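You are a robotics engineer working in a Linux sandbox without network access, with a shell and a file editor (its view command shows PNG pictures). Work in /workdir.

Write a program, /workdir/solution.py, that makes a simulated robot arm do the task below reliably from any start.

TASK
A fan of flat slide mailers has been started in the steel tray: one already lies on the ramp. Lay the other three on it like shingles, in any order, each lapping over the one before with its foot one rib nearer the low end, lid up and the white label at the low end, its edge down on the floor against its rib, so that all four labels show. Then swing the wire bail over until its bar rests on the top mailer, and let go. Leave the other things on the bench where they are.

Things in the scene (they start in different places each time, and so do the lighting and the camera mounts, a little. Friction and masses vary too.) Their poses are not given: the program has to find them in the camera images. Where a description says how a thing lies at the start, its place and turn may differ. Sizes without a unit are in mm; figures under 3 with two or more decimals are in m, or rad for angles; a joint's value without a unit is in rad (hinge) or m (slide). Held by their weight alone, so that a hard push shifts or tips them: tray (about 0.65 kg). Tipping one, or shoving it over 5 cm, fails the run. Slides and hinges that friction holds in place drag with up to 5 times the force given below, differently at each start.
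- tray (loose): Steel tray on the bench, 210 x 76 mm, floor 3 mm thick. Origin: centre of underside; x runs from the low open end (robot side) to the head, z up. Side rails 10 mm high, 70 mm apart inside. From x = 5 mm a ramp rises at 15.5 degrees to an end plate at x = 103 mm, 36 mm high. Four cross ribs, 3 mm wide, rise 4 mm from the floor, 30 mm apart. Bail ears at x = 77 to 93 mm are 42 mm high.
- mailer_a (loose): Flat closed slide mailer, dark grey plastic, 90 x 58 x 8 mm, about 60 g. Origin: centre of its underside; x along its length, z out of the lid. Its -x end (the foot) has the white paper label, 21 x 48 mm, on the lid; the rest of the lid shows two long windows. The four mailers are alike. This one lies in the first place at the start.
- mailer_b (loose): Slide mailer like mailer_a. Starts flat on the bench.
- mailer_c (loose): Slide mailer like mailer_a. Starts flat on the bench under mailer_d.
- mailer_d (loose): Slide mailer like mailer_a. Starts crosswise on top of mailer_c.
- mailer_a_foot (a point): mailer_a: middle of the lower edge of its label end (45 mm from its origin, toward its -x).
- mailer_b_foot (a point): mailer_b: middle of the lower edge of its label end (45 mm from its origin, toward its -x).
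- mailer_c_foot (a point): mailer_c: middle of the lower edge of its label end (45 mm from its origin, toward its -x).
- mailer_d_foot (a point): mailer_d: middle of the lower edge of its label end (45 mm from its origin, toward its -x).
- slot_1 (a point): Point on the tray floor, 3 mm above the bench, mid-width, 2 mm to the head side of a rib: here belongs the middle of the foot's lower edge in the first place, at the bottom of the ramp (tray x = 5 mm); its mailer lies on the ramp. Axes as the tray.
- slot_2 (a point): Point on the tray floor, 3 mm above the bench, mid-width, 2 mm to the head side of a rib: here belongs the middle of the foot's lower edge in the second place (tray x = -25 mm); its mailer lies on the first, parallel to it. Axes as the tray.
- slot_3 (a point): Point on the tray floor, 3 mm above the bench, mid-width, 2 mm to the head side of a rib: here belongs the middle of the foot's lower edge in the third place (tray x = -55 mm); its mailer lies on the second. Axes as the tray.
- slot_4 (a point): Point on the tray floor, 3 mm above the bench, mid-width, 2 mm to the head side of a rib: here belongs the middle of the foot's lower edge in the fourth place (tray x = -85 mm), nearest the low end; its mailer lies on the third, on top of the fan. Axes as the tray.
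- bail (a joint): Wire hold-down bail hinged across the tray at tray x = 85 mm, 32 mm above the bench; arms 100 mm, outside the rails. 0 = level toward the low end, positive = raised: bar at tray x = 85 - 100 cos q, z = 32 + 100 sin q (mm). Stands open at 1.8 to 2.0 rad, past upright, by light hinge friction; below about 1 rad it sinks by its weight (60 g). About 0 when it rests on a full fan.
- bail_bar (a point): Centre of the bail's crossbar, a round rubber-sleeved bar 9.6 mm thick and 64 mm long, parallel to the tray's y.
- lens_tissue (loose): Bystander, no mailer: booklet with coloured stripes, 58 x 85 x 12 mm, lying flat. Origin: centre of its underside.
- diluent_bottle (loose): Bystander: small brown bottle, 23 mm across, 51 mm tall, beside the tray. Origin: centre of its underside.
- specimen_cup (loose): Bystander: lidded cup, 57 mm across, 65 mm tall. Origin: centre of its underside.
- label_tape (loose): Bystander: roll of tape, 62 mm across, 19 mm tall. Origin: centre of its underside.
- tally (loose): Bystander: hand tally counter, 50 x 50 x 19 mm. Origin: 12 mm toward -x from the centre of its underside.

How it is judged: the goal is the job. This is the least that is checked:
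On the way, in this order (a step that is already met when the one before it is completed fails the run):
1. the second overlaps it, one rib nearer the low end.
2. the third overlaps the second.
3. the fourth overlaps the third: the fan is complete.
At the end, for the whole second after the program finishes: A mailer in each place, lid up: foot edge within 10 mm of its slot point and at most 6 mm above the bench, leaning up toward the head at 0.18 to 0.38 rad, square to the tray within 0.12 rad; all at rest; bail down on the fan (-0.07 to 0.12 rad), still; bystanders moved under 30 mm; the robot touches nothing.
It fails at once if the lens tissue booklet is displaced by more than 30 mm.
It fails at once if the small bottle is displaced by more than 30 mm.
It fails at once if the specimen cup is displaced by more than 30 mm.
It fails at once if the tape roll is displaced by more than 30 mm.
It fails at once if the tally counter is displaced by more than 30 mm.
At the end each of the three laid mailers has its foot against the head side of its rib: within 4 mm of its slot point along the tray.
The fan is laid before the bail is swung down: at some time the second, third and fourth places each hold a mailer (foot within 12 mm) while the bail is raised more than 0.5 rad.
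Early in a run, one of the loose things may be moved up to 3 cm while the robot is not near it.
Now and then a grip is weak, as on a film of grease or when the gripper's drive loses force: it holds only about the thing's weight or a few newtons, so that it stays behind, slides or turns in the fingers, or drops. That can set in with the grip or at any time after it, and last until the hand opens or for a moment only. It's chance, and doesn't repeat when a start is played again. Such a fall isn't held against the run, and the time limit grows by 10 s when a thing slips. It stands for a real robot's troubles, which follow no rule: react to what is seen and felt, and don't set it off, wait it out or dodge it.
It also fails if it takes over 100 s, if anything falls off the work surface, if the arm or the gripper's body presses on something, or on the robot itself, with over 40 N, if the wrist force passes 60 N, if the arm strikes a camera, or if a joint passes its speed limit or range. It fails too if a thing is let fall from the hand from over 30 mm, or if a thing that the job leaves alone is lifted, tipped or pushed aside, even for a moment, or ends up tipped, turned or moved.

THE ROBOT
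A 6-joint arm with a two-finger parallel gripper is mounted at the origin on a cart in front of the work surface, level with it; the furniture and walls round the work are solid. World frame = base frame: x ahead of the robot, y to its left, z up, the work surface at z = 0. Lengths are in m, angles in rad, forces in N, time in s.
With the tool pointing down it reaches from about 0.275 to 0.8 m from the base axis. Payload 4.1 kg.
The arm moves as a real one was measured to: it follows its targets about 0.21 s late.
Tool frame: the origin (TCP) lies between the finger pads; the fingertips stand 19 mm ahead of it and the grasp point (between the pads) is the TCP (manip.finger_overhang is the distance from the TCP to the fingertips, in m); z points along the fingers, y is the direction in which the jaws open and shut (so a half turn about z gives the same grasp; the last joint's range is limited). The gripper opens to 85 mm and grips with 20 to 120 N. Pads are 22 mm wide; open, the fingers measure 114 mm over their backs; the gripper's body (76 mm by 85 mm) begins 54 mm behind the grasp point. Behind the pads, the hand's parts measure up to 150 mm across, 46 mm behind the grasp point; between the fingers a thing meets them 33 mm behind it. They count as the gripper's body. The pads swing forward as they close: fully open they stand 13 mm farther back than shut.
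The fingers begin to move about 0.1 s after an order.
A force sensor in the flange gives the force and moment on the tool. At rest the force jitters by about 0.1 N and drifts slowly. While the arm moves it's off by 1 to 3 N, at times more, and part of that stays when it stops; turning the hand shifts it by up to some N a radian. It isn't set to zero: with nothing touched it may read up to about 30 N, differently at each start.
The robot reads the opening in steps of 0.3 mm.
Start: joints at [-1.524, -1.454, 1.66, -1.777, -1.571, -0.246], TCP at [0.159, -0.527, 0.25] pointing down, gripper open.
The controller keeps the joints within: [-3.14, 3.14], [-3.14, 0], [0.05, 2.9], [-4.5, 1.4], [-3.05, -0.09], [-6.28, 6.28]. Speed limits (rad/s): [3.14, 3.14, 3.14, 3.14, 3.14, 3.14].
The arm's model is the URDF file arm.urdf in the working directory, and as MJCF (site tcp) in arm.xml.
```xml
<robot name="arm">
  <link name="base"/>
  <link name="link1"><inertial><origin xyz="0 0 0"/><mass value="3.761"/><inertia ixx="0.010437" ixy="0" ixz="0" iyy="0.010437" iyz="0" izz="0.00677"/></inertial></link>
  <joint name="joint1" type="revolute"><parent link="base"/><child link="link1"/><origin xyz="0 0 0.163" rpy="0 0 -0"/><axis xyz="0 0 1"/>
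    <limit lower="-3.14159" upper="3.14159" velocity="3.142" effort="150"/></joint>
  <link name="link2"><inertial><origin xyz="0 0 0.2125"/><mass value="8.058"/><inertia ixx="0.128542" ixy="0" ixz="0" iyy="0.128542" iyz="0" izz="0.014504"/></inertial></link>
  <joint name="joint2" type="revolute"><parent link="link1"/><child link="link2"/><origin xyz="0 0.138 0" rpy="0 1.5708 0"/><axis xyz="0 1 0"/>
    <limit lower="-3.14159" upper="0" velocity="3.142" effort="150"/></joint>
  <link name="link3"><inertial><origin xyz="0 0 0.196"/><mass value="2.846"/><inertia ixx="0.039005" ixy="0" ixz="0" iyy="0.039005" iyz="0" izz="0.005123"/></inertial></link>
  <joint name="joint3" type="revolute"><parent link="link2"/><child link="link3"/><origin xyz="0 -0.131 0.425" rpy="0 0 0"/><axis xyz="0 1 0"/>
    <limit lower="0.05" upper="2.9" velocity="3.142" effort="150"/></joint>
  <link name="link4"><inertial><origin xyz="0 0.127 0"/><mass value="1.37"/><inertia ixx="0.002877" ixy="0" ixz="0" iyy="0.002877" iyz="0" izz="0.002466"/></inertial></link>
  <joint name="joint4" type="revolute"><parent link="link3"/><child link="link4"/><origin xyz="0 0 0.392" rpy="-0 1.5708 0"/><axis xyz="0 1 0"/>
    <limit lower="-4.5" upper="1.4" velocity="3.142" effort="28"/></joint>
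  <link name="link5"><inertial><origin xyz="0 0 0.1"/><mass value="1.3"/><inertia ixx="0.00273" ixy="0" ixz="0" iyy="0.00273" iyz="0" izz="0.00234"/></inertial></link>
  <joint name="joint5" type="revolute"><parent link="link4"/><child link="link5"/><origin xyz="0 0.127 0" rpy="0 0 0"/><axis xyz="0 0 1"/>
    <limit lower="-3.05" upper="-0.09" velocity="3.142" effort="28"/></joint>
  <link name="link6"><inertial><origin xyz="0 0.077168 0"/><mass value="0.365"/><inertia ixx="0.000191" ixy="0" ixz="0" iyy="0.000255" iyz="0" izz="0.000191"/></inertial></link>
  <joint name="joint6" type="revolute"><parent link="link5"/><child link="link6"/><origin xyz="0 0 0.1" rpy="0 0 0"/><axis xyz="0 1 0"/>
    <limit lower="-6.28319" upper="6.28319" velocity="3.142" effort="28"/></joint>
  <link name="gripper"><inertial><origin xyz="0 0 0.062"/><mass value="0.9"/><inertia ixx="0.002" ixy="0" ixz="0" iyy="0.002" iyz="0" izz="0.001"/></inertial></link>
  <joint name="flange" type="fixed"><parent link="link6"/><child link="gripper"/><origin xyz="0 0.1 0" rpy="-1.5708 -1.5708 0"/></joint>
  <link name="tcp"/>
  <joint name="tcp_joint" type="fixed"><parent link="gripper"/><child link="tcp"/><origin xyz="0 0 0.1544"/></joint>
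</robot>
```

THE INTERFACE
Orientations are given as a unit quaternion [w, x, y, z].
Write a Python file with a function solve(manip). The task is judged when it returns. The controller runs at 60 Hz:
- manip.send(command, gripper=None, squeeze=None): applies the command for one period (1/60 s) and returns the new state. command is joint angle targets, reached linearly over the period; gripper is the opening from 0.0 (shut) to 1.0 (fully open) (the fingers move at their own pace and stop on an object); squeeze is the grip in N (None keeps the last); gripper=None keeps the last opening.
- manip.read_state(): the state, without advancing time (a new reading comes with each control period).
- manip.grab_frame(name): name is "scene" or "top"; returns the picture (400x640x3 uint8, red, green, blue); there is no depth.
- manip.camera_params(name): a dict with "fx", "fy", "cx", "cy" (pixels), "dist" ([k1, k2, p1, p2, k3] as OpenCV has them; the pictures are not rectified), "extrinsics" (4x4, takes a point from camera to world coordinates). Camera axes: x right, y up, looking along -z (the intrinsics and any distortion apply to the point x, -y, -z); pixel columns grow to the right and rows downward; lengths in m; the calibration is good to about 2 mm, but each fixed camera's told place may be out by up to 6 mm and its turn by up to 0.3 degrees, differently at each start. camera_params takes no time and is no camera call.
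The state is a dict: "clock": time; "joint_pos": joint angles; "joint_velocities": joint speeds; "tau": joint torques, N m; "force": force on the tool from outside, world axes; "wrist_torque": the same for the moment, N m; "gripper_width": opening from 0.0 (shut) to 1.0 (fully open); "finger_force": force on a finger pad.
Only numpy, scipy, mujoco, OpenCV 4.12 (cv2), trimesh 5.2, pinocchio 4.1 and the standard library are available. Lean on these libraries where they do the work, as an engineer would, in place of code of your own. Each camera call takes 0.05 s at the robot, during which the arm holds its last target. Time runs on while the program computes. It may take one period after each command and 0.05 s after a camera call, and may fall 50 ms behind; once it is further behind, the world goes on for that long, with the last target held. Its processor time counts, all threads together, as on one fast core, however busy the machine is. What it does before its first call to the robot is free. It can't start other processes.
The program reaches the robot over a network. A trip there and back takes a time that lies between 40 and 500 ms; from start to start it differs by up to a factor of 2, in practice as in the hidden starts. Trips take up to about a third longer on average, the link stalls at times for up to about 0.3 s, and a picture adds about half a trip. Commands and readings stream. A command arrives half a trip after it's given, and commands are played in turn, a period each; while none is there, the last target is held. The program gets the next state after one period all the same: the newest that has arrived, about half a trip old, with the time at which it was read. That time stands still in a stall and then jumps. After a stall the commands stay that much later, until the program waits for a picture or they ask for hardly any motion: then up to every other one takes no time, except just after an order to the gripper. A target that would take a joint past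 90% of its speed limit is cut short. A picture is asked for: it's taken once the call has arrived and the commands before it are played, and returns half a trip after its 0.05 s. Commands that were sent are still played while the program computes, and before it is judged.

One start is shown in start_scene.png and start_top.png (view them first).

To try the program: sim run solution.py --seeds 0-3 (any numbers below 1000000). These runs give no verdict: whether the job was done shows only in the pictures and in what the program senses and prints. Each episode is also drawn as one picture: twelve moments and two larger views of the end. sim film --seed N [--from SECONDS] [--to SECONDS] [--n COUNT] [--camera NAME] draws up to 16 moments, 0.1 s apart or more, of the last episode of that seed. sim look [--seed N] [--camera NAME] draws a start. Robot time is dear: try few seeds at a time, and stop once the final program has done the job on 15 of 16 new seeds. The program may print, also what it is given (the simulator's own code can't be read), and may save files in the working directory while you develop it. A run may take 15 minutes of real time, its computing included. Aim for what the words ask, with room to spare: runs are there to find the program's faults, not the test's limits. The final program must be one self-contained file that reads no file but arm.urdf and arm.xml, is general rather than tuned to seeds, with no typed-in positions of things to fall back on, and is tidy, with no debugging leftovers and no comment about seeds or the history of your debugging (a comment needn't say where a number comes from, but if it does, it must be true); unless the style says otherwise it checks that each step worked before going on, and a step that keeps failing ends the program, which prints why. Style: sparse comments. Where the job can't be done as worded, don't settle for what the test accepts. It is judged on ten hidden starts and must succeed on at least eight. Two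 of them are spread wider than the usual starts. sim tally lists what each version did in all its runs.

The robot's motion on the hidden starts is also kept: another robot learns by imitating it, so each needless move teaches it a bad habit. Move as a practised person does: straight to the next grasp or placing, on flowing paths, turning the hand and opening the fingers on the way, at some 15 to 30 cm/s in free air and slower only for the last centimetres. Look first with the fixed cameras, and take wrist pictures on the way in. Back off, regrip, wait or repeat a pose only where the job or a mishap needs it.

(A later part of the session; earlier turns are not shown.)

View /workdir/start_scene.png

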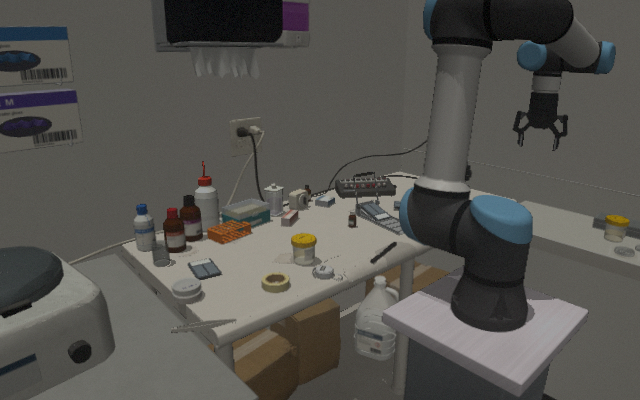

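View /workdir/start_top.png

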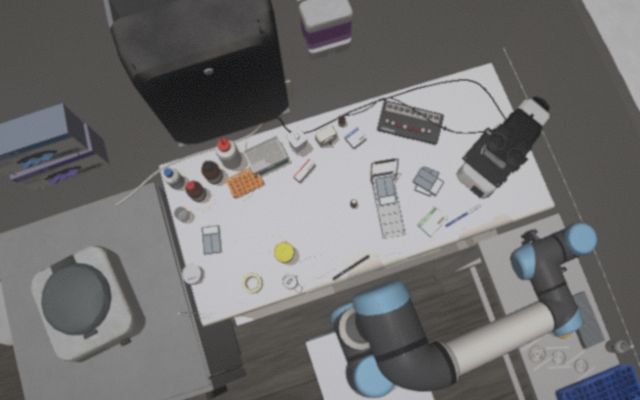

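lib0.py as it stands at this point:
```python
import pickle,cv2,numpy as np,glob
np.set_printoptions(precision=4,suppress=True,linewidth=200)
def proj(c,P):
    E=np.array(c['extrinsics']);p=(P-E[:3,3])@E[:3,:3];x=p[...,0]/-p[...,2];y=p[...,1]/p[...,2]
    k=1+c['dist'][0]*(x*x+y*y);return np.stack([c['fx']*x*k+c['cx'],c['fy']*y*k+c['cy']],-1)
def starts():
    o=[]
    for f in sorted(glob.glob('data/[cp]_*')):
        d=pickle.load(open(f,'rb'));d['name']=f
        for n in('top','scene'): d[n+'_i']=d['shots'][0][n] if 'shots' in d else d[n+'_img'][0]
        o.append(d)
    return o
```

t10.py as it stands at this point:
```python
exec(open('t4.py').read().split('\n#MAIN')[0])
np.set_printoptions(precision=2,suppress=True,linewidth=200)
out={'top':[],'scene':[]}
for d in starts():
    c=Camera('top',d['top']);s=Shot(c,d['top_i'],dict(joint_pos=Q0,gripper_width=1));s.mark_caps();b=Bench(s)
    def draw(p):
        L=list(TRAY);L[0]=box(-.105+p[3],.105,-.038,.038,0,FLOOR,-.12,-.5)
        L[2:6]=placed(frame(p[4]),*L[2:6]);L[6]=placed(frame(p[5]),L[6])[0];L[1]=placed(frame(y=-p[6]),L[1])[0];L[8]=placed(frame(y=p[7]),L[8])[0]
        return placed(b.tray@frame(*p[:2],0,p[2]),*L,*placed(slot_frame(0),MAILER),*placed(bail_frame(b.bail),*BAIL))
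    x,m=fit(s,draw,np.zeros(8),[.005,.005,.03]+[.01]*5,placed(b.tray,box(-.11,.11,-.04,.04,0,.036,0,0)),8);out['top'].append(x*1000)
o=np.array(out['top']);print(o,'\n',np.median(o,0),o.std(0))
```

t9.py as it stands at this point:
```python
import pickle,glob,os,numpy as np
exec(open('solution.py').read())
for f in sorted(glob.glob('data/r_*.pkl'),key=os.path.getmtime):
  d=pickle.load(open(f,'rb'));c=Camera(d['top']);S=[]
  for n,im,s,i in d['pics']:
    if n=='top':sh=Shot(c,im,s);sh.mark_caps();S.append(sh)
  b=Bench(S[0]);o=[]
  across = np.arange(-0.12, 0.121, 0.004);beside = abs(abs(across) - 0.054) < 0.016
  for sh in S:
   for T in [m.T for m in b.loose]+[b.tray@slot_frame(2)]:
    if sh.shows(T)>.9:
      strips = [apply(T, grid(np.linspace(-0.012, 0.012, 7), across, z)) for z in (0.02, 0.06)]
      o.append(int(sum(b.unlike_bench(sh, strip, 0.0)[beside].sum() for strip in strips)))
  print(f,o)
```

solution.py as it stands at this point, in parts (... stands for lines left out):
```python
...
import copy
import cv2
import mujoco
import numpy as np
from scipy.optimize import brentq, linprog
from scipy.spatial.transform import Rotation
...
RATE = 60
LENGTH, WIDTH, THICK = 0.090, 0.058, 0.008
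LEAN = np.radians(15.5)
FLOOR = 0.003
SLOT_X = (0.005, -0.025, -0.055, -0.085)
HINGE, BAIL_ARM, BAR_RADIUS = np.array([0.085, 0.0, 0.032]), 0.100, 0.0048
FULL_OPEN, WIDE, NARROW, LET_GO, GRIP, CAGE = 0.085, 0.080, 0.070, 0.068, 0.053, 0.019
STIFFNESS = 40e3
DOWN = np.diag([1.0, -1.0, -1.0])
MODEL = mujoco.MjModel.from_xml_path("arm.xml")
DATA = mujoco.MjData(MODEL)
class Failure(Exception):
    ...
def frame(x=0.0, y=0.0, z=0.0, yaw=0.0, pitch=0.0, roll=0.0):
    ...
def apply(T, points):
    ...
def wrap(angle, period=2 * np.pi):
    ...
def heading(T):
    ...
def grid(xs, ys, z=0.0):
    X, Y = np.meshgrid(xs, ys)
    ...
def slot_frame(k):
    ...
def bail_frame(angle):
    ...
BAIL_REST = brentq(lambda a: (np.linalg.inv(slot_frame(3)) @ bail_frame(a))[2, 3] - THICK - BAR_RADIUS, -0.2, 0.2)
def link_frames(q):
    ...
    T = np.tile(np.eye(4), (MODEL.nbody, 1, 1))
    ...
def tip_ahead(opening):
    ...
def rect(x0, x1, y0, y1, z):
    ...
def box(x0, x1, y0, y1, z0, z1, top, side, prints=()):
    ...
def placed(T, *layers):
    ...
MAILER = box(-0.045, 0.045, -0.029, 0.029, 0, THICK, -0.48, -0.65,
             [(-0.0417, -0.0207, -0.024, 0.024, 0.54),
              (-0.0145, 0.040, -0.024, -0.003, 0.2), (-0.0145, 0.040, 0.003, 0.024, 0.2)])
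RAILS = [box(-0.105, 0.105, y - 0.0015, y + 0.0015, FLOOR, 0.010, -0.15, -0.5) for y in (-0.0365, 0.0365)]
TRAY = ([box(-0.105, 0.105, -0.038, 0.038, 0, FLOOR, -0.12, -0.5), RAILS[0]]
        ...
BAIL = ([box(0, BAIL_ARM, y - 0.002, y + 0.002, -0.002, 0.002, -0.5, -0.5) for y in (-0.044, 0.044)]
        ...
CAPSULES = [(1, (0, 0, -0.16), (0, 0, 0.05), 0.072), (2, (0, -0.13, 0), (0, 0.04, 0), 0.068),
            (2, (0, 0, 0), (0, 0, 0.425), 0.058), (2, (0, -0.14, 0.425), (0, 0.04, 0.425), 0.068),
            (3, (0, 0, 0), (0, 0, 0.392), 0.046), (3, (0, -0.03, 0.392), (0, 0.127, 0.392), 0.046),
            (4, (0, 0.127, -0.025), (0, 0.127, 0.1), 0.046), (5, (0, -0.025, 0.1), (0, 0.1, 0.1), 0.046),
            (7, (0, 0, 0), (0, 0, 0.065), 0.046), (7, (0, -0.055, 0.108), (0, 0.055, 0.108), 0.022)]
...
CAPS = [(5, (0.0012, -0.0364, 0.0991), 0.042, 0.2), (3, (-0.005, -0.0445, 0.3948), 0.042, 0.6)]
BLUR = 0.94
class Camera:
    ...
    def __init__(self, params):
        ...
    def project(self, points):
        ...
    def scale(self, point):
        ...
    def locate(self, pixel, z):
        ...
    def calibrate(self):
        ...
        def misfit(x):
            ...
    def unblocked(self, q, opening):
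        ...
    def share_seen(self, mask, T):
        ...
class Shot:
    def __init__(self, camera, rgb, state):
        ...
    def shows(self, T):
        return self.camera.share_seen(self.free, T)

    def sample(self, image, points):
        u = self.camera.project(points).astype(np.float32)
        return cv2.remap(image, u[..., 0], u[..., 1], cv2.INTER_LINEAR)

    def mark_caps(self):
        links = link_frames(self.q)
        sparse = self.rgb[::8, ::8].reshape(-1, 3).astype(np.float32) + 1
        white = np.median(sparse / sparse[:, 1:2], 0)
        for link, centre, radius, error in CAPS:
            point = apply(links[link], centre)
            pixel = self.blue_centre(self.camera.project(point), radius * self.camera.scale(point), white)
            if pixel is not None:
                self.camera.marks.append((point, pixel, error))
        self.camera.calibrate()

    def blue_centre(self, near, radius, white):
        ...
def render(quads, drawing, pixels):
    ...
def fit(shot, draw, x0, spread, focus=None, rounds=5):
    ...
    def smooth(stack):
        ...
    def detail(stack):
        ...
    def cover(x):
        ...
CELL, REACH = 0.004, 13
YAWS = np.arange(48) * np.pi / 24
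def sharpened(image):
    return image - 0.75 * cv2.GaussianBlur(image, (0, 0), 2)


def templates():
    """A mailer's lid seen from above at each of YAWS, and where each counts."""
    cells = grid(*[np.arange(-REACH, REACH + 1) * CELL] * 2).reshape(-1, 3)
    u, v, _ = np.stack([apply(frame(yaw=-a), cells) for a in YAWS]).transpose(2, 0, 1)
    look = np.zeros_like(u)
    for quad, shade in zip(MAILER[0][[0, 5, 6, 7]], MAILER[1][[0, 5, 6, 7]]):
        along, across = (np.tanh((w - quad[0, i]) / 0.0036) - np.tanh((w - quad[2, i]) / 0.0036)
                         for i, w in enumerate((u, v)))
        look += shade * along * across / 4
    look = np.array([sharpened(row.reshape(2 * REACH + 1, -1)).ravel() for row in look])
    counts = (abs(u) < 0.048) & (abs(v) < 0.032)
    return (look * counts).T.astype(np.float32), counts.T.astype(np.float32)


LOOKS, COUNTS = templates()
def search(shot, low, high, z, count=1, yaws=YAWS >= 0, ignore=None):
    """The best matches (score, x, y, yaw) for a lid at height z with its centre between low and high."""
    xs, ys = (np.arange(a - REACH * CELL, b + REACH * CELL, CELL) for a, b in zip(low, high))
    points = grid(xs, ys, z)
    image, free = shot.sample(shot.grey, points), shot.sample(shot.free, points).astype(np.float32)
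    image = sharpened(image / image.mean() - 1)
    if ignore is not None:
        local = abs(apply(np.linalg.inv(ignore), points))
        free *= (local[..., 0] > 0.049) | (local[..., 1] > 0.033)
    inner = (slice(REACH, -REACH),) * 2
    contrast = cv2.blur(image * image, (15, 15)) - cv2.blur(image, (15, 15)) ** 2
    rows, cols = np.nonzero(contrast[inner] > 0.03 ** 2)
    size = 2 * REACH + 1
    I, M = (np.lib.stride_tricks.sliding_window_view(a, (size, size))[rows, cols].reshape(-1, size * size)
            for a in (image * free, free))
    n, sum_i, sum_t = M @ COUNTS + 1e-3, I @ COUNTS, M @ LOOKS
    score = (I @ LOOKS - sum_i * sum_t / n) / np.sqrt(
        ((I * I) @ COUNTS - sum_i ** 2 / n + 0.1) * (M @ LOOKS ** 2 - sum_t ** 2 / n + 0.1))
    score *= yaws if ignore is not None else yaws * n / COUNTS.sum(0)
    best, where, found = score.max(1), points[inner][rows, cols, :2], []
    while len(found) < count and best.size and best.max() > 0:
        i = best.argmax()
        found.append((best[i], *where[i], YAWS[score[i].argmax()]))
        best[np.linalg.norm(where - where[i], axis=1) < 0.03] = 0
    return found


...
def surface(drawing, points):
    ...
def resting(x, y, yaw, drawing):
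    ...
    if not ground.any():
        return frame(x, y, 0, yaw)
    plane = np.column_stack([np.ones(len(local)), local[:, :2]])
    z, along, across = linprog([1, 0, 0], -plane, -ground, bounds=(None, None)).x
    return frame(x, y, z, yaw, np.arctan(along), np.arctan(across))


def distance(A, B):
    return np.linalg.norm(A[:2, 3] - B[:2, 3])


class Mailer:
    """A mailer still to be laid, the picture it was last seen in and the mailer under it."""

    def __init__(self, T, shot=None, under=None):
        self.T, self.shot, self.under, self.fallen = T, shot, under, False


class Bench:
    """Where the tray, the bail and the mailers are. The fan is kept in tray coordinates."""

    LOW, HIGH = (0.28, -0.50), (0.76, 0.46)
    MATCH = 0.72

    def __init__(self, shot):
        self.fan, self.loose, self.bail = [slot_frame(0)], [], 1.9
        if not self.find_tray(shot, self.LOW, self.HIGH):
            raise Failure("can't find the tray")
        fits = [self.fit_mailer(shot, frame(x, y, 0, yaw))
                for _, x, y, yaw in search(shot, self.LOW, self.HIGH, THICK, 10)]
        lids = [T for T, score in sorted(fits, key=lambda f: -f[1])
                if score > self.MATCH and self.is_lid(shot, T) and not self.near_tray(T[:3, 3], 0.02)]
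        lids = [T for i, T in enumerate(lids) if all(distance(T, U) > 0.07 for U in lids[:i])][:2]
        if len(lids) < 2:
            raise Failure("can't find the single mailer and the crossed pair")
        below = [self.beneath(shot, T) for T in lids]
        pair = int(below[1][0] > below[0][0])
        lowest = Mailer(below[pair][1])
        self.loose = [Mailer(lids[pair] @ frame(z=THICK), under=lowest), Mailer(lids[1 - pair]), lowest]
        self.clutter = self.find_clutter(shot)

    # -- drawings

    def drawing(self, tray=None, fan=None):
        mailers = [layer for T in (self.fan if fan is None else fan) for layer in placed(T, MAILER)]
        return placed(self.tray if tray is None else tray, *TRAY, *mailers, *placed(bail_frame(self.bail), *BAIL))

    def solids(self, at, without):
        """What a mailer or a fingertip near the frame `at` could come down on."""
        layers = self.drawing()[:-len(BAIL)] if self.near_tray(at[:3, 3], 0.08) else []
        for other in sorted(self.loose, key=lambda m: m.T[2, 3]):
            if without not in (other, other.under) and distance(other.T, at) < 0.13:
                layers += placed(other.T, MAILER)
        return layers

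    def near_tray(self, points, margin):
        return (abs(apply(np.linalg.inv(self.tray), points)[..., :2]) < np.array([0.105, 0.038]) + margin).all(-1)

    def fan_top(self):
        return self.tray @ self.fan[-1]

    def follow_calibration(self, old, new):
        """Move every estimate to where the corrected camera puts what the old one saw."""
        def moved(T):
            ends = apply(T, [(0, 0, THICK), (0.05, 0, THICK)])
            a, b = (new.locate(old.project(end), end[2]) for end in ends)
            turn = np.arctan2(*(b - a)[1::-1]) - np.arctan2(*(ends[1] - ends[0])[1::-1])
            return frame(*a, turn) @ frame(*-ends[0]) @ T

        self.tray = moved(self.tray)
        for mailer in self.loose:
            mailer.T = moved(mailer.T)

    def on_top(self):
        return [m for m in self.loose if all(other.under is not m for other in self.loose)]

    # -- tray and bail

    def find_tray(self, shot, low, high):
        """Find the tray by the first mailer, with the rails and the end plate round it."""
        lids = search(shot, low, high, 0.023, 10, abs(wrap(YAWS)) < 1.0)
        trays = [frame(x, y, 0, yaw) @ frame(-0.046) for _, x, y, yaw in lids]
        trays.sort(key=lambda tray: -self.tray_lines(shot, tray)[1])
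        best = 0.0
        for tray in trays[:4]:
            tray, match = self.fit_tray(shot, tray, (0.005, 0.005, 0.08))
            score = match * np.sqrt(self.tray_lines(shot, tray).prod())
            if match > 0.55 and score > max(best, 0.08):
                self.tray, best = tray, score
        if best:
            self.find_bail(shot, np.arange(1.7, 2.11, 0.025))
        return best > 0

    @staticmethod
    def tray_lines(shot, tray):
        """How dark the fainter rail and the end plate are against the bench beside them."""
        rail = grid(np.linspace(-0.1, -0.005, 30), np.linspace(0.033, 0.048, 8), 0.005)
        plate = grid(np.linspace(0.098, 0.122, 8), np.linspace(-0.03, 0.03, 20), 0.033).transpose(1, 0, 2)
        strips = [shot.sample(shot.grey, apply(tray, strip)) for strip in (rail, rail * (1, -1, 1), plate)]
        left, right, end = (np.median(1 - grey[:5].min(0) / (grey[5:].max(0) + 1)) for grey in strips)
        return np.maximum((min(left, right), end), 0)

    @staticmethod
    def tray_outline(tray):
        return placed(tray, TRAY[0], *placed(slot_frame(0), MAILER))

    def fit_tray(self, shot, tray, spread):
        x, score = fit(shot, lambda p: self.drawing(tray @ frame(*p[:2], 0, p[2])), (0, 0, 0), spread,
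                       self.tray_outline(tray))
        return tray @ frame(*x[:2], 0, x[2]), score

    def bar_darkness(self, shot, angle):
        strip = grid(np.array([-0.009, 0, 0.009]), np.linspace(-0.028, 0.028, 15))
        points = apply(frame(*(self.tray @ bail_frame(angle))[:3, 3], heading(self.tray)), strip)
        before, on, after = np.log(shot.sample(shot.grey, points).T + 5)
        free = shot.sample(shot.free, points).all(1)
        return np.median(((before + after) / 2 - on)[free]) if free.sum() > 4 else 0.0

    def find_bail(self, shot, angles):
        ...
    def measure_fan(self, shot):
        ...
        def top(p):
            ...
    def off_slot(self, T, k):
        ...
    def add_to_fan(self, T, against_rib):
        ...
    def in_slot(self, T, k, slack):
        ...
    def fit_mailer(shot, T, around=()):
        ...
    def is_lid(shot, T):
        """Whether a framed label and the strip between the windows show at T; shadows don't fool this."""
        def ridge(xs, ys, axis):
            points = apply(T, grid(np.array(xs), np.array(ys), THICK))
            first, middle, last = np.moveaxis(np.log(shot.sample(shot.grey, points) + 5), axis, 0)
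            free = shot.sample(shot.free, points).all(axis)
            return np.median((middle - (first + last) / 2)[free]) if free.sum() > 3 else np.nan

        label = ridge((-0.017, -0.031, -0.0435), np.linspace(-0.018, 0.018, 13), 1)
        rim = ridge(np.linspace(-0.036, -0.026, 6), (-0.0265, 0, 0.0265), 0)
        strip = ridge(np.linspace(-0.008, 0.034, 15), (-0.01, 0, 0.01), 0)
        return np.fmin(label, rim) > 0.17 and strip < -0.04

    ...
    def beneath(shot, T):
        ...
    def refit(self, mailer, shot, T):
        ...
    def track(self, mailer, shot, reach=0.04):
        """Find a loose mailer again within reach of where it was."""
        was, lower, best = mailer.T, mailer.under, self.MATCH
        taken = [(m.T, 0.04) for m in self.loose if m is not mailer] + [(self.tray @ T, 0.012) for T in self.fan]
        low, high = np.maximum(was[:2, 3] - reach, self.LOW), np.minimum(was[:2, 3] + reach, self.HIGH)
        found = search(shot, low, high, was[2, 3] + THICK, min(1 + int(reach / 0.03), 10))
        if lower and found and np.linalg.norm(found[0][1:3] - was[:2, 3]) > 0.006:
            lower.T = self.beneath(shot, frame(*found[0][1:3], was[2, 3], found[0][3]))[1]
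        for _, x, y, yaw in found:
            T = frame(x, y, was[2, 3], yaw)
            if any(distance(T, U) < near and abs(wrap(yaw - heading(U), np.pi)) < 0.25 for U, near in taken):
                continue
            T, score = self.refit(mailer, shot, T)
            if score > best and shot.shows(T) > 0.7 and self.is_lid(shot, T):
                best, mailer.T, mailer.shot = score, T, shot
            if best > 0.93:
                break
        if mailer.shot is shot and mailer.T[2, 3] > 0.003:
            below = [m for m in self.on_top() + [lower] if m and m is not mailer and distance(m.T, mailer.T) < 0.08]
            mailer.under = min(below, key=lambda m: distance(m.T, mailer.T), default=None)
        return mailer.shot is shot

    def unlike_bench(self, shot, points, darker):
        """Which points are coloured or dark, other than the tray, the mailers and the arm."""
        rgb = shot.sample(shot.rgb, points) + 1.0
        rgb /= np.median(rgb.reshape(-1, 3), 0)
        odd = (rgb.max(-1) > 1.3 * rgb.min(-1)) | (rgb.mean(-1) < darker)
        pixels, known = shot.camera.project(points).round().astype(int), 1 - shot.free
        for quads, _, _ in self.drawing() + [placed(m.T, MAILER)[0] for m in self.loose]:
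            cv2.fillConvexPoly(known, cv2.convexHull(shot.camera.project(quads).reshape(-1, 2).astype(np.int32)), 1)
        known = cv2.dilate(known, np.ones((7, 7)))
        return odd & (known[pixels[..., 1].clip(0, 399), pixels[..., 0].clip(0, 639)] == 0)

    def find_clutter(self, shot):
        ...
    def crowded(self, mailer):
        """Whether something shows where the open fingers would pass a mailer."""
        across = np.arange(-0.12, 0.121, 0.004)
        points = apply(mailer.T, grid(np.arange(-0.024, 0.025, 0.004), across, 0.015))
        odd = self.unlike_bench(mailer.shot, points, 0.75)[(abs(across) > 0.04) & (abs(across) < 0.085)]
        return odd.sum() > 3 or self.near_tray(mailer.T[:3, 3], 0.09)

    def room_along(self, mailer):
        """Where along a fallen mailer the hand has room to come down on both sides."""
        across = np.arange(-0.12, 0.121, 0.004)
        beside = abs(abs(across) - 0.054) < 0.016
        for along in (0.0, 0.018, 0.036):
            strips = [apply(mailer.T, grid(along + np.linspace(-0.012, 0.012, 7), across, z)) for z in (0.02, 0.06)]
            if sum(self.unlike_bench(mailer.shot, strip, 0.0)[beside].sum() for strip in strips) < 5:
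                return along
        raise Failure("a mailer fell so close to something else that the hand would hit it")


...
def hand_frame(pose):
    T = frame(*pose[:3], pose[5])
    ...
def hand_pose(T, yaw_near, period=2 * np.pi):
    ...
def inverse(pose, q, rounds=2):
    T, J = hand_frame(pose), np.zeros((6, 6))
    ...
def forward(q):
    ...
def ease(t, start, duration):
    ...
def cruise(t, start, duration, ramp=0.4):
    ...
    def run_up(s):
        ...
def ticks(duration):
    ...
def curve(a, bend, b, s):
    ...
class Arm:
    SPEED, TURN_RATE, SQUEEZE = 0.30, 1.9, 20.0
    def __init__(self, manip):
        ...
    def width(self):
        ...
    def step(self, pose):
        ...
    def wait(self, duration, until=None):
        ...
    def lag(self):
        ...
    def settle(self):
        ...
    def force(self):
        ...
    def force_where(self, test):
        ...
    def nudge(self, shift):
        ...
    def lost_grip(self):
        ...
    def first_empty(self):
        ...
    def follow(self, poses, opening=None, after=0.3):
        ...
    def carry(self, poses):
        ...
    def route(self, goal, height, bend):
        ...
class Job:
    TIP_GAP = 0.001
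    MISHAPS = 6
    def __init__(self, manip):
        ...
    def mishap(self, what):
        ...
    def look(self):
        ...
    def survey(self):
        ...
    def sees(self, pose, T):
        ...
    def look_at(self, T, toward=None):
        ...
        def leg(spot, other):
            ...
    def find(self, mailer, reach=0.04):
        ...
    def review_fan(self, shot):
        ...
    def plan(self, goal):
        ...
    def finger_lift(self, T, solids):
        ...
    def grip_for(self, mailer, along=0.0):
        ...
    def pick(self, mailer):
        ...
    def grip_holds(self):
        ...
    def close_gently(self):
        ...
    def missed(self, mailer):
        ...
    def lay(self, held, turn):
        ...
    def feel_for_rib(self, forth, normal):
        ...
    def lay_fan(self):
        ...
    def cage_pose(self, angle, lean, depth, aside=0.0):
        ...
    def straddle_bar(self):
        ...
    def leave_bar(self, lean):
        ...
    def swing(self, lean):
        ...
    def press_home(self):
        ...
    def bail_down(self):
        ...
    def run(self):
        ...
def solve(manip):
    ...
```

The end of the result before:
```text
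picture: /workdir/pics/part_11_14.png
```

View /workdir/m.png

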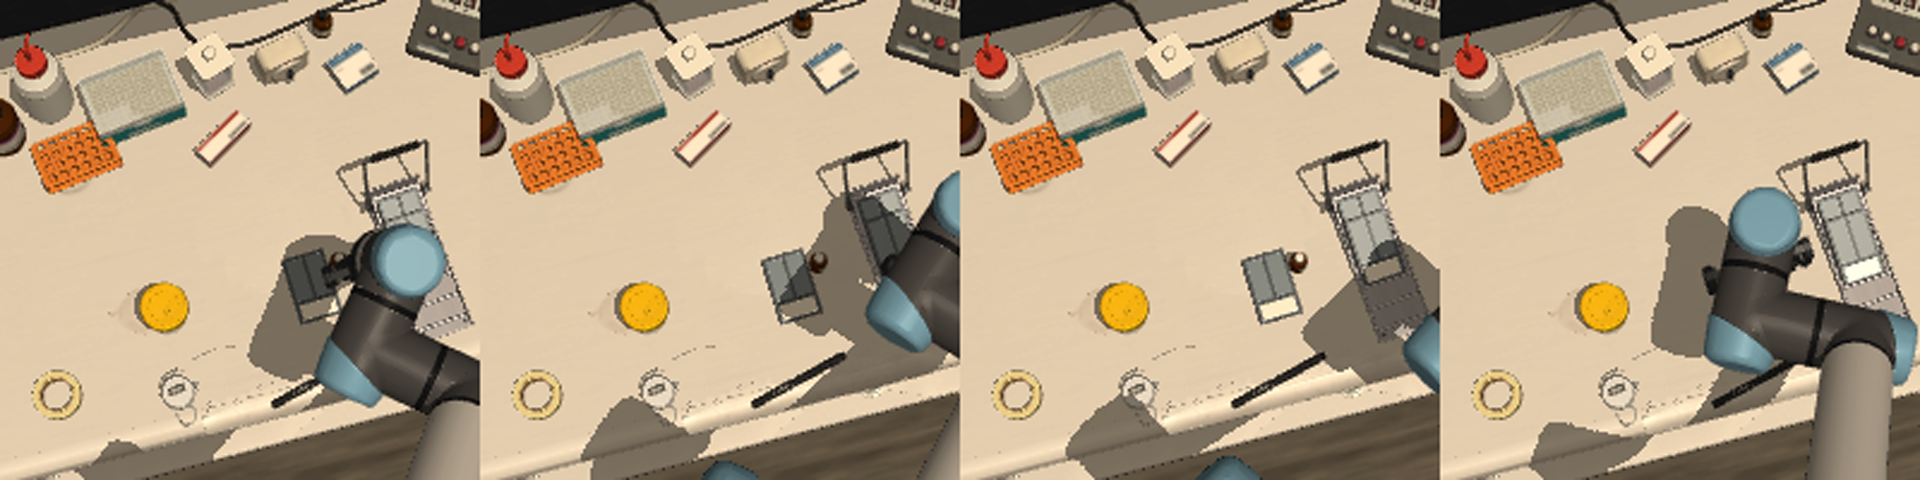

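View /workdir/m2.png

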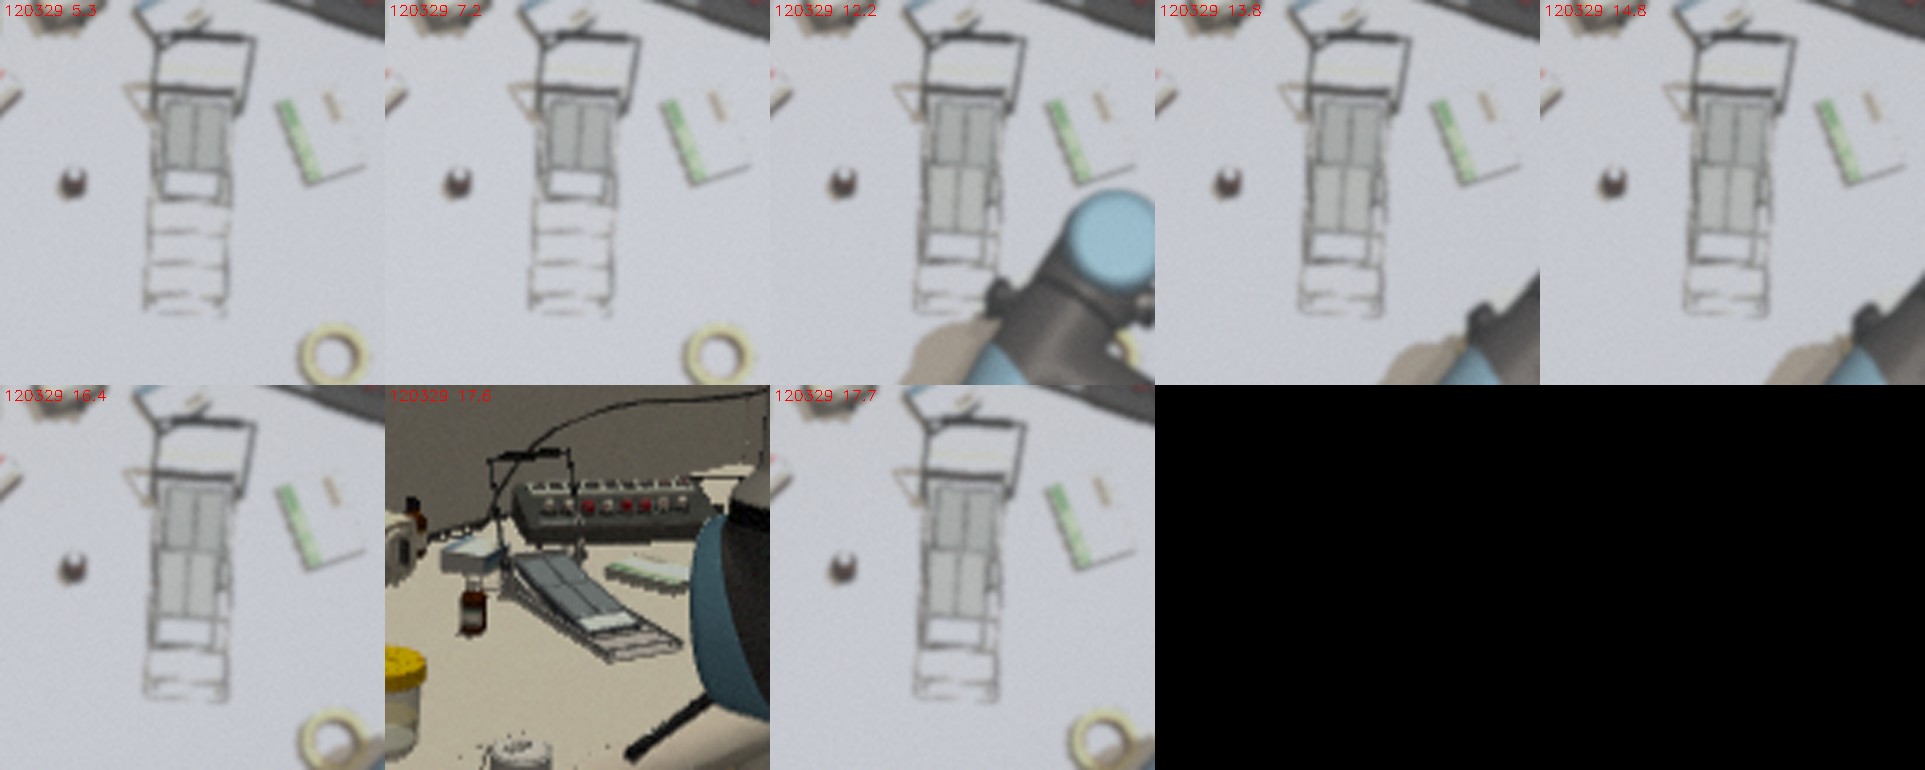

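```bash
cd /workdir && cat > t9.py <<'E'
import pickle,glob,os,numpy as np
src=open('solution.py').read().replace("        return np.fmin(label, rim) > 0.17","        LAST[:]=label,rim,strip\n        return np.fmin(label, rim) > 0.17");LAST=[0,0,0]
exec(src)
np.set_printoptions(precision=3,suppress=True,linewidth=200)
d=pickle.load(open('data/r_120329.pkl','rb'));c=Camera(d['top']);S=[]
for n,im,s,i in d['pics'][:8]:
    sh=Shot(c,im,s);sh.mark_caps();S.append(sh)
b=Bench(S[1])
for m in b.loose[:2]:b.is_lid(S[1],m.T);print('loose',np.array(LAST))
b.is_lid(S[1],b.fan_top());print('a',np.array(LAST))
b.loose.pop(0);sh=S[7]
T=b.tray@slot_frame(2);m=Mailer(frame(*T[:2,3],0,heading(T)));b.loose.append(m);print(T[:3,3],heading(T))
f=search(sh,T[:2,3]-.1,T[:2,3]+.1,.008,4)
for s,x,y,a in f+[(0,*T[:2,3],heading(T))]:
  U,sc=b.refit(m,sh,frame(x,y,0,a));print(np.array([s,x,y,a]),U[:3,3],sc,b.is_lid(sh,U),np.array(LAST))
print(sh.sample(sh.grey,apply(U,grid(np.arange(-.05,.05,.004),np.array([.013]),.008))))
E
OMP_NUM_THREADS=1 python3 t9.py; sed -n '/#MAIN/,$p' t4.py; head -20 t4.py
```

```text
loose [ 0.252  0.257 -0.125]
loose [ 0.278  0.248 -0.152]
a [ 0.284  0.262 -0.13 ]
[ 0.532 -0.173  0.015] -0.2783096815779273
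[ 0.467  0.52  -0.153  4.451] [ 0.519 -0.151  0.009] 0.7447992607187989 False [ 0.171  0.001 -0.162]
[ 0.462  0.56  -0.165  4.451] [ 0.553 -0.161  0.015] 0.5889101132609392 False [0.175 0.003 0.007]
[ 0.437  0.476 -0.149  2.749] [ 0.473 -0.149  0.008] 0.6314376156421468 False [0.265 0.265 0.001]
[ 0.433  0.628 -0.225  2.88 ] [ 0.617 -0.222  0.033] 0.49061680428082594 False [ 0.291  0.145 -0.045]
[ 0.     0.532 -0.173 -0.278] [ 0.534 -0.169  0.011] 0.9379698377351063 True [ 0.251  0.257 -0.117]
[[167.75  133.728 156.389 192.017 199.941 201.42  201.062 181.861 155.348 164.135 177.135 180.414 180.385 180.328 180.266 179.828 181.008 181.076 181.738 181.879 181.375 180.645 171.991 148.448
  149.414]]
#MAIN
if __name__=="__main__":
  ims=[]
  for d in starts():
    c=Camera(d['top']);s=Shot(c,d['top_i'],dict(joint_pos=Q0,gripper_width=1));s.mark_caps();t=time.process_time()
    b=Bench(s);t=time.process_time()-t
    F=[b.fit_mailer(s,frame(x,y,0,a))[1] for _,x,y,a in search(s,b.LOW,b.HIGH,THICK,12)]
    print(round(t,2),b.tray[:2,3],round(heading(b.tray),2),round(b.bail,3),round(b.fit_tray(s,b.tray,(.003,.003,.02))[1],2),b.tray_lines(s,b.tray).round(2),np.round([b.beneath(s,frame(*m.T[:2,3],0,heading(m.T)))[0] for m in b.loose[:2]],2),np.round([b.track(m,s) and b.refit(m,s,m.T)[1] for m in b.loose[:2]],2),[bool(b.crowded(m)) for m in b.loose[:2]],len(b.clutter))
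    [cv2.circle(s.rgb,tuple(u),0,(0,0,255)) for u in s.camera.project(np.c_[b.clutter,b.clutter[:,0]*0+.04]).astype(int).tolist()]
    ims.append(np.hstack([overlay(s,b.drawing()[:1]+b.drawing()[-5:],apply(b.tray,(.04,0,0)),50,3),np.vstack([overlay(s,placed(m.T,MAILER)+(placed(m.under.T,MAILER) if m.under else []),m.T[:3,3],25,3) for m in b.loose[:2]])]))
  cv2.imwrite('m.png',np.vstack([np.hstack(ims[i:i+4]) for i in range(0,20,4)])[...,::-1])
exec(''.join(open(f'part{i}.py').read() for i in (1,2,3,4)))
from lib0 import starts
import time
Q0=np.array([-1.524096, -1.4535  ,  1.66, -1.777296, -1.5708  , -0.246096])
def overlay(s,dr,c,h=60,k=4):
    u=s.camera.project(c).astype(int);o=u-h;im=cv2.resize(cv2.copyMakeBorder(s.rgb,99,99,99,99,0)[o[1]+99:o[1]+99+2*h,o[0]+99:o[0]+99+2*h],None,fx=k,fy=k,interpolation=cv2.INTER_CUBIC)
    for l in dr:cv2.polylines(im,[(((s.camera.project(q)-o+.5)*k-.5)*16).astype(np.int32) for q in l[0][[0]+([5] if len(l[0])>5 else [])]],True,(255,0,0),1,cv2.LINE_AA,4)
    return im
#MAIN
if __name__=="__main__":
  ims=[]
  for d in starts():
    c=Camera(d['top']);s=Shot(c,d['top_i'],dict(joint_pos=Q0,gripper_width=1));s.mark_caps();t=time.process_time()
    b=Bench(s);t=time.process_time()-t
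    F=[b.fit_mailer(s,frame(x,y,0,a))[1] for _,x,y,a in search(s,b.LOW,b.HIGH,THICK,12)]
    print(round(t,2),b.tray[:2,3],round(heading(b.tray),2),round(b.bail,3),round(b.fit_tray(s,b.tray,(.003,.003,.02))[1],2),b.tray_lines(s,b.tray).round(2),np.round([b.beneath(s,frame(*m.T[:2,3],0,heading(m.T)))[0] for m in b.loose[:2]],2),np.round([b.track(m,s) and b.refit(m,s,m.T)[1] for m in b.loose[:2]],2),[bool(b.crowded(m)) for m in b.loose[:2]],len(b.clutter))
    [cv2.circle(s.rgb,tuple(u),0,(0,0,255)) for u in s.camera.project(np.c_[b.clutter,b.clutter[:,0]*0+.04]).astype(int).tolist()]
    ims.append(np.hstack([overlay(s,b.drawing()[:1]+b.drawing()[-5:],apply(b.tray,(.04,0,0)),50,3),np.vstack([overlay(s,placed(m.T,MAILER)+(placed(m.under.T,MAILER) if m.under else []),m.T[:3,3],25,3) for m in b.loose[:2]])]))
  cv2.imwrite('m.png',np.vstack([np.hstack(ims[i:i+4]) for i in range(0,20,4)])[...,::-1])
```

```bash
cd /workdir && sed -n '/^def search/,/^    inner/p' solution.py; cat > t10.py <<'E'
import pickle,glob,os,numpy as np
src=open('solution.py').read();exec(src)
from lib0 import starts
Q0=np.array([-1.524096, -1.4535  ,  1.66, -1.777296, -1.5708  , -0.246096])
cases=[]
for d in starts():
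    s=Shot(Camera(d['top']),d['top_i'],dict(joint_pos=Q0,gripper_width=1));s.mark_caps();b=Bench(s)
    all_=[m.T for m in b.loose]+[b.fan_top()]
    cases+=[('loose',s,m.T,all_) for m in b.loose[:2]]+[('a',s,b.fan_top(),all_)]
for f in sorted(glob.glob('data/r_*.pkl')):
    d=pickle.load(open(f,'rb'));c=Camera(d['top']);S=[]
    for n,im,s,i in d['pics']:
        if n=='top':sh=Shot(c,im,s);sh.mark_caps();S.append(sh)
    b=Bench(S[0]);all_=[m.T for m in b.loose]
    for sh in S[1:]:
        for k in (1,2,3):
            T=b.tray@slot_frame(k)
            if sh.shows(T)>.9:
                U,sc=b.fit_mailer(sh,T,b.drawing(fan=[slot_frame(j) for j in range(k)]))
                if sc>.6 and (b.is_lid(sh,U) or ('116566' in f and k==1 and sh is S[3])):cases.append(('fan',sh,U,all_))
        for T in all_:
            if sh.shows(T)>.9:
                U,sc=b.fit_mailer(sh,T)
                if sc>.7 and b.is_lid(sh,U):cases.append(('later',sh,U,all_+[b.fan_top()]))
for w,sig,log in((.75,2,0),(.75,2,1),(.9,2,1),(1,2,1),(1,1.3,1),(.9,1.3,1),(1,3,1)):
    g={};s2=src.replace("image - 0.75 * cv2.GaussianBlur(image, (0, 0), 2)",f"image - {w} * cv2.GaussianBlur(image, (0, 0), {sig})").replace("0.03 ** 2","0.02 ** 2")
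    if log:s2=s2.replace("sharpened(image / image.mean() - 1)","sharpened(np.log((image+5) / image.mean()))").replace("    look = np.array([sharp","    look=np.log(1+look)\n    look = np.array([sharp")
    exec(s2,g);R={}
    for kind,sh,T,al in cases:
        F=np.array(g['search'](sh,T[:2,3]-.1,T[:2,3]+.1,T[2,3]+THICK,8))
        ok=(np.linalg.norm(F[:,1:3]-T[:2,3],axis=1)<.008)&(abs(wrap(F[:,3]-heading(T)))<.2)
        oth=~ok&np.array([min(np.linalg.norm(p-U[:2,3]) for U in al)>.012 for p in F[:,1:3]])
        R.setdefault(kind,[]).append(F[ok,0].max(initial=0)/F[oth,0].max(initial=.1))
    print(w,sig,log,{k:(len(v),np.sort(v)[:3].round(2).tolist(),int((np.array(v)==0).sum()),round(np.median(v),2)) for k,v in R.items()})
E
OMP_NUM_THREADS=1 python3 t10.py
```

```text
def search(shot, low, high, z, count=1, yaws=YAWS >= 0, ignore=None):
    """The best matches (score, x, y, yaw) for a lid at height z with its centre between low and high."""
    xs, ys = (np.arange(a - REACH * CELL, b + REACH * CELL, CELL) for a, b in zip(low, high))
    points = grid(xs, ys, z)
    image, free = shot.sample(shot.grey, points), shot.sample(shot.free, points).astype(np.float32)
    image = sharpened(image / image.mean() - 1)
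    if ignore is not None:
        local = abs(apply(np.linalg.inv(ignore), points))
        free *= (local[..., 0] > 0.049) | (local[..., 1] > 0.033)
    inner = (slice(REACH, -REACH),) * 2
0.75 2 0 {'loose': (40, [1.22, 1.31, 1.33], 0, np.float64(1.57)), 'a': (20, [1.06, 1.08, 1.08], 0, np.float64(1.16)), 'later': (68, [1.25, 1.3, 1.32], 0, np.float64(1.61)), 'fan': (46, [0.0, 0.0, 0.0], 10, np.float64(1.17))}
0.75 2 1 {'loose': (40, [1.28, 1.3, 1.31], 0, np.float64(1.56)), 'a': (20, [1.06, 1.07, 1.08], 0, np.float64(1.21)), 'later': (68, [1.23, 1.32, 1.34], 0, np.float64(1.6)), 'fan': (46, [0.0, 0.0, 0.0], 10, np.float64(1.11))}
0.9 2 1 {'loose': (40, [1.15, 1.19, 1.22], 0, np.float64(1.45)), 'a': (20, [1.01, 1.05, 1.07], 0, np.float64(1.17)), 'later': (68, [1.16, 1.19, 1.25], 0, np.float64(1.53)), 'fan': (46, [0.0, 0.0, 0.0], 6, np.float64(1.11))}
1 2 1 {'loose': (40, [1.11, 1.13, 1.19], 0, np.float64(1.34)), 'a': (20, [0.99, 1.03, 1.06], 0, np.float64(1.18)), 'later': (68, [1.13, 1.14, 1.2], 0, np.float64(1.42)), 'fan': (46, [0.0, 0.0, 0.0], 8, np.float64(1.1))}
1 1.3 1 {'loose': (40, [1.13, 1.17, 1.17], 0, np.float64(1.4)), 'a': (20, [1.02, 1.06, 1.08], 0, np.float64(1.2)), 'later': (68, [1.16, 1.17, 1.23], 0, np.float64(1.46)), 'fan': (46, [0.0, 0.0, 0.0], 8, np.float64(1.09))}
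0.9 1.3 1 {'loose': (40, [1.19, 1.2, 1.22], 0, np.float64(1.52)), 'a': (20, [1.07, 1.08, 1.14], 0, np.float64(1.25)), 'later': (68, [1.19, 1.22, 1.29], 0, np.float64(1.61)), 'fan': (46, [0.0, 0.0, 0.0], 8, np.float64(1.12))}
1 3 1 {'loose': (40, [1.07, 1.1, 1.15], 0, np.float64(1.34)), 'a': (20, [0.94, 0.96, 1.0], 0, np.float64(1.1)), 'later': (68, [1.07, 1.1, 1.17], 0, np.float64(1.4)), 'fan': (46, [0.0, 0.0, 0.0], 8, np.float64(1.08))}
```

```bash
cd /workdir && python3 - <<'E'
p=open('part2.py').read()
p=p.replace('''        for _, x, y, yaw in found:
            T = frame(x, y, was[2, 3], yaw)
            if any(distance(T, U) < near and abs(wrap(yaw - heading(U), np.pi)) < 0.25 for U, near in taken):
''','''        guesses = [frame(x, y, was[2, 3], yaw) for _, x, y, yaw in found]
        if mailer.fallen and self.near_tray(was[:3, 3], 0.04):
            guesses = [self.tray @ slot_frame(k) for k in range(len(self.fan), len(SLOT_X))] + guesses
        for T in guesses:
            if any(distance(T, U) < near and abs(wrap(heading(T) - heading(U), np.pi)) < 0.25 for U, near in taken):
''')
old=p[p.index('    def unlike_bench'):p.index('        pixels, known =')]
p=p.replace(old,'''    def unlike_bench(self, shot, points, darker):
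        """Which points are coloured or dark, other than the tray, the mailers and the arm."""
        rgb = shot.relative_colour(points)
        odd = coloured(rgb) | (rgb.mean(-1) < darker)
''')
old=p[p.index('    def room_along'):p.index('        raise Failure("a mailer fell so')]
p=p.replace(old,'''    @staticmethod
    def room_along(mailer):
        """Where along a fallen mailer the hand has room to come down on both sides."""
        shot, across = mailer.shot, np.arange(-0.12, 0.121, 0.004)
        for along in (0.0, -0.008, 0.018, 0.036):
            strips = np.hstack([grid(along + np.linspace(-0.012, 0.012, 7), across, z) for z in (0.02, 0.06)])
            points = apply(mailer.T, strips)
            blocked = coloured(shot.relative_colour(points)) & (shot.sample(shot.free, points) > 0)
            if blocked[abs(across) < 0.07].sum() < 5:
                return along
''')
p=p.replace('''def distance(A, B):''','''def coloured(rgb):
    return rgb.max(-1) > 1.3 * rgb.min(-1)


def distance(A, B):''')
open('part2.py','w').write(p)
p=open('part1.py').read()
p=p.replace('''    def mark_caps(self):''','''    def relative_colour(self, points):
        rgb = self.sample(self.rgb, points) + 1.0
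        return rgb / np.median(rgb.reshape(-1, 3), 0)

    def mark_caps(self):''')
open('part1.py','w').write(p)
E
cat part[1-4].py > solution.py
cat > t9.py <<'E'
import pickle,glob,os,numpy as np
exec(open('solution.py').read())
np.set_printoptions(precision=3,suppress=True,linewidth=200)
for f in sorted(glob.glob('data/r_*.pkl'),key=os.path.getmtime):
  d=pickle.load(open(f,'rb'));c=Camera(d['top']);S=[]
  for n,im,s,i in d['pics']:
    if n=='top':sh=Shot(c,im,s);sh.mark_caps();S.append(sh)
  b=Bench(S[0]);o=[]
  for sh in S:
   for T in [m.T for m in b.loose]+[b.tray@slot_frame(2)]:
    if sh.shows(T@np.diag([1.7,2,1,1]))>.95:
      try:o.append(b.room_along(Mailer(T,sh)))
      except Failure:o.append(9)
  print(f,len(o),[x for x in o if x])
  if '120329' in f or '116566' in f:
    b.loose.pop(0);T=b.tray@slot_frame(1);m=Mailer(frame(*T[:2,3],0,heading(T)));m.fallen=True;b.loose.append(m)
    print([(b.track(m,sh,.1),m.T[:3,3]) for sh in S[4:6]])
E
OMP_NUM_THREADS=1 python3 t9.py
```

```text
data/r_140435.pkl 21 []
data/r_140211.pkl 23 []
data/r_126483.pkl 28 []
data/r_116820.pkl 22 []
data/r_141733.pkl 14 []
data/r_142401.pkl 12 []
data/r_114422.pkl 20 []
data/r_141531.pkl 14 []
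data/r_124600.pkl 22 []
data/r_115692.pkl 23 []
data/r_117738.pkl 32 []
data/r_116566.pkl 14 []
[(False, array([ 0.467, -0.218,  0.   ])), (False, array([ 0.467, -0.218,  0.   ]))]
data/r_121410.pkl 24 []
data/r_120329.pkl 29 []
[(True, array([ 0.534, -0.169,  0.011])), (True, array([ 0.534, -0.169,  0.011]))]
```

```bash
cd /workdir && sed -i 's/LOW, HIGH = (0.28, -0.50), (0.76, 0.46)/LOW, HIGH = (0.27, -0.54), (0.76, 0.52)/' part2.py && cat part[1-4].py > solution.py && OMP_NUM_THREADS=1 python3 t4.py; python3 - <<'E'
import re,collections,ast
s=open('solution.py').read();c=collections.Counter(re.findall(r'[A-Za-z_]\w*',s));t=ast.parse(s)
names={n.name for n in ast.walk(t) if isinstance(n,(ast.FunctionDef,ast.ClassDef))}|{n.id for n in ast.walk(t) if isinstance(n,ast.Name) and isinstance(n.ctx,ast.Store)}|{n.attr for n in ast.walk(t) if isinstance(n,ast.Attribute) and isinstance(n.ctx,ast.Store)}
print([n for n in names if c[n]<2],len(s.splitlines()),max(map(len,s.splitlines())),len(re.findall(r'^\s*(#|""")',s,re.M)))
E
```

```text
0.52 [ 0.5258 -0.1391] -0.17 1.787 0.74 [0.21 0.61] [3.46 0.9 ] [0.97 0.98] [False, False] 845
0.45 [ 0.4889 -0.1352] -0.12 1.981 0.83 [0.13 0.47] [3.83 0.56] [0.97 0.97] [False, False] 809
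0.42 [ 0.5555 -0.1456] -0.26 1.891 0.84 [0.32 0.55] [6.2  1.06] [0.97 0.98] [True, False] 1075
0.49 [ 0.5483 -0.1508] -0.2 1.843 0.79 [0.27 0.61] [5.18 1.2 ] [0.97 0.97] [False, True] 835
0.42 [ 0.4782 -0.2124] -0.03 1.798 0.84 [0.25 0.54] [7.37 0.86] [0.97 0.97] [True, False] 836
0.42 [ 0.4882 -0.1413] -0.26 1.895 0.8 [0.22 0.57] [5.86 1.  ] [0.98 0.98] [False, False] 858
0.47 [ 0.5449 -0.1686] -0.26 1.958 0.8 [0.26 0.49] [4.97 0.76] [0.97 0.97] [False, True] 847
0.42 [ 0.5596 -0.103 ] -0.13 1.901 0.79 [0.17 0.55] [6.58 0.8 ] [0.95 0.98] [False, False] 899
0.43 [ 0.5365 -0.0909] 0.05 1.926 0.83 [0.21 0.62] [5.43 0.88] [0.98 0.98] [False, False] 954
0.45 [ 0.5428 -0.1207] 0.05 1.948 0.81 [0.16 0.44] [6.81 0.71] [0.98 0.97] [True, False] 840
0.45 [ 0.4478 -0.2167] 0.09 1.907 0.81 [0.26 0.44] [3.86 0.92] [0.98 0.98] [False, False] 923
0.46 [ 0.4739 -0.1963] -0.27 1.819 0.83 [0.27 0.52] [3.7  1.36] [0.98 0.95] [False, True] 939
0.45 [ 0.5447 -0.1726] -0.28 1.897 0.78 [0.15 0.47] [3.96 0.55] [0.97 0.97] [True, False] 850
0.42 [ 0.4858 -0.1253] -0.22 1.841 0.84 [0.19 0.58] [5.79 1.11] [0.97 0.98] [True, False] 791
0.41 [ 0.5217 -0.0747] -0.26 1.845 0.78 [0.2  0.53] [7.47 0.77] [0.98 0.98] [False, False] 825
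0.5 [ 0.509  -0.0723] -0.23 1.875 0.79 [0.23 0.44] [4.77 2.72] [0.98 0.96] [False, True] 766
0.42 [ 0.5656 -0.137 ] -0.13 1.823 0.85 [0.23 0.56] [4.21 0.89] [0.98 0.97] [False, True] 860
0.4 [ 0.5726 -0.1369] 0.14 1.842 0.87 [0.29 0.56] [7.54 1.07] [0.98 0.97] [True, False] 911
0.43 [ 0.5134 -0.0571] -0.3 1.947 0.81 [0.24 0.44] [6.92 0.86] [0.96 0.96] [False, False] 833
0.42 [ 0.5571 -0.0896] -0.18 1.8 0.81 [0.18 0.44] [3.61 0.78] [0.98 0.98] [False, False] 753
[] 1163 117 81
```

```bash
cd /workdir && sim run solution.py --seeds 100-103
```

```text
seed 100: ran (31.2 s, 0.72 s of it while the program computed)
  peaks (forces smoothed over 0.04 s; joint_speed as a share of its limit): {'wrist_N': 8.22, 'joint_speed': 0.72}
  printed:
    place 2: foot +0.3 mm along, +1.2 mm across, turned -0.01 rad
    place 3: foot +1.0 mm along, -0.9 mm across, turned -0.01 rad
    place 4: foot +0.2 mm along, +2.3 mm across, turned -0.02 rad
    The fan is laid and the bail is down.
seed 101: ran (31.78 s, 0.64 s of it while the program computed)
  peaks (forces smoothed over 0.04 s; joint_speed as a share of its limit): {'wrist_N': 7.44, 'joint_speed': 0.78}
  printed:
    place 2: foot +1.5 mm along, +1.6 mm across, turned +0.02 rad
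    place 3: foot +1.5 mm along, +1.8 mm across, turned -0.01 rad
    place 4: foot -0.5 mm along, +2.4 mm across, turned -0.01 rad
    The fan is laid and the bail is down.
seed 102: ran (26.31 s, 0.66 s of it while the program computed)
  peaks (forces smoothed over 0.04 s; joint_speed as a share of its limit): {'wrist_N': 7.16, 'joint_speed': 0.77}
  printed:
    place 2: foot +1.6 mm along, +1.0 mm across, turned -0.01 rad
    place 3: foot +0.6 mm along, +0.1 mm across, turned -0.02 rad
    place 4: foot +0.1 mm along, +0.6 mm across, turned -0.01 rad
    The fan is laid and the bail is down.
seed 103: ran (29.78 s, 0.74 s of it while the program computed)
  peaks (forces smoothed over 0.04 s; joint_speed as a share of its limit): {'wrist_N': 7.4, 'joint_speed': 0.82}
  printed:
    place 2: foot +1.5 mm along, +0.5 mm across, turned +0.02 rad
    place 3: foot +1.1 mm along, +0.5 mm across, turned +0.01 rad
    The fan is laid and the bail is down.
seed 100 drawn, picture: /workdir/pics/film_62_100.png
seed 101 drawn, picture: /workdir/pics/film_62_101.png
seed 102 drawn, picture: /workdir/pics/film_62_102.png
seed 103 drawn, picture: /workdir/pics/film_62_103.png
4 run
```

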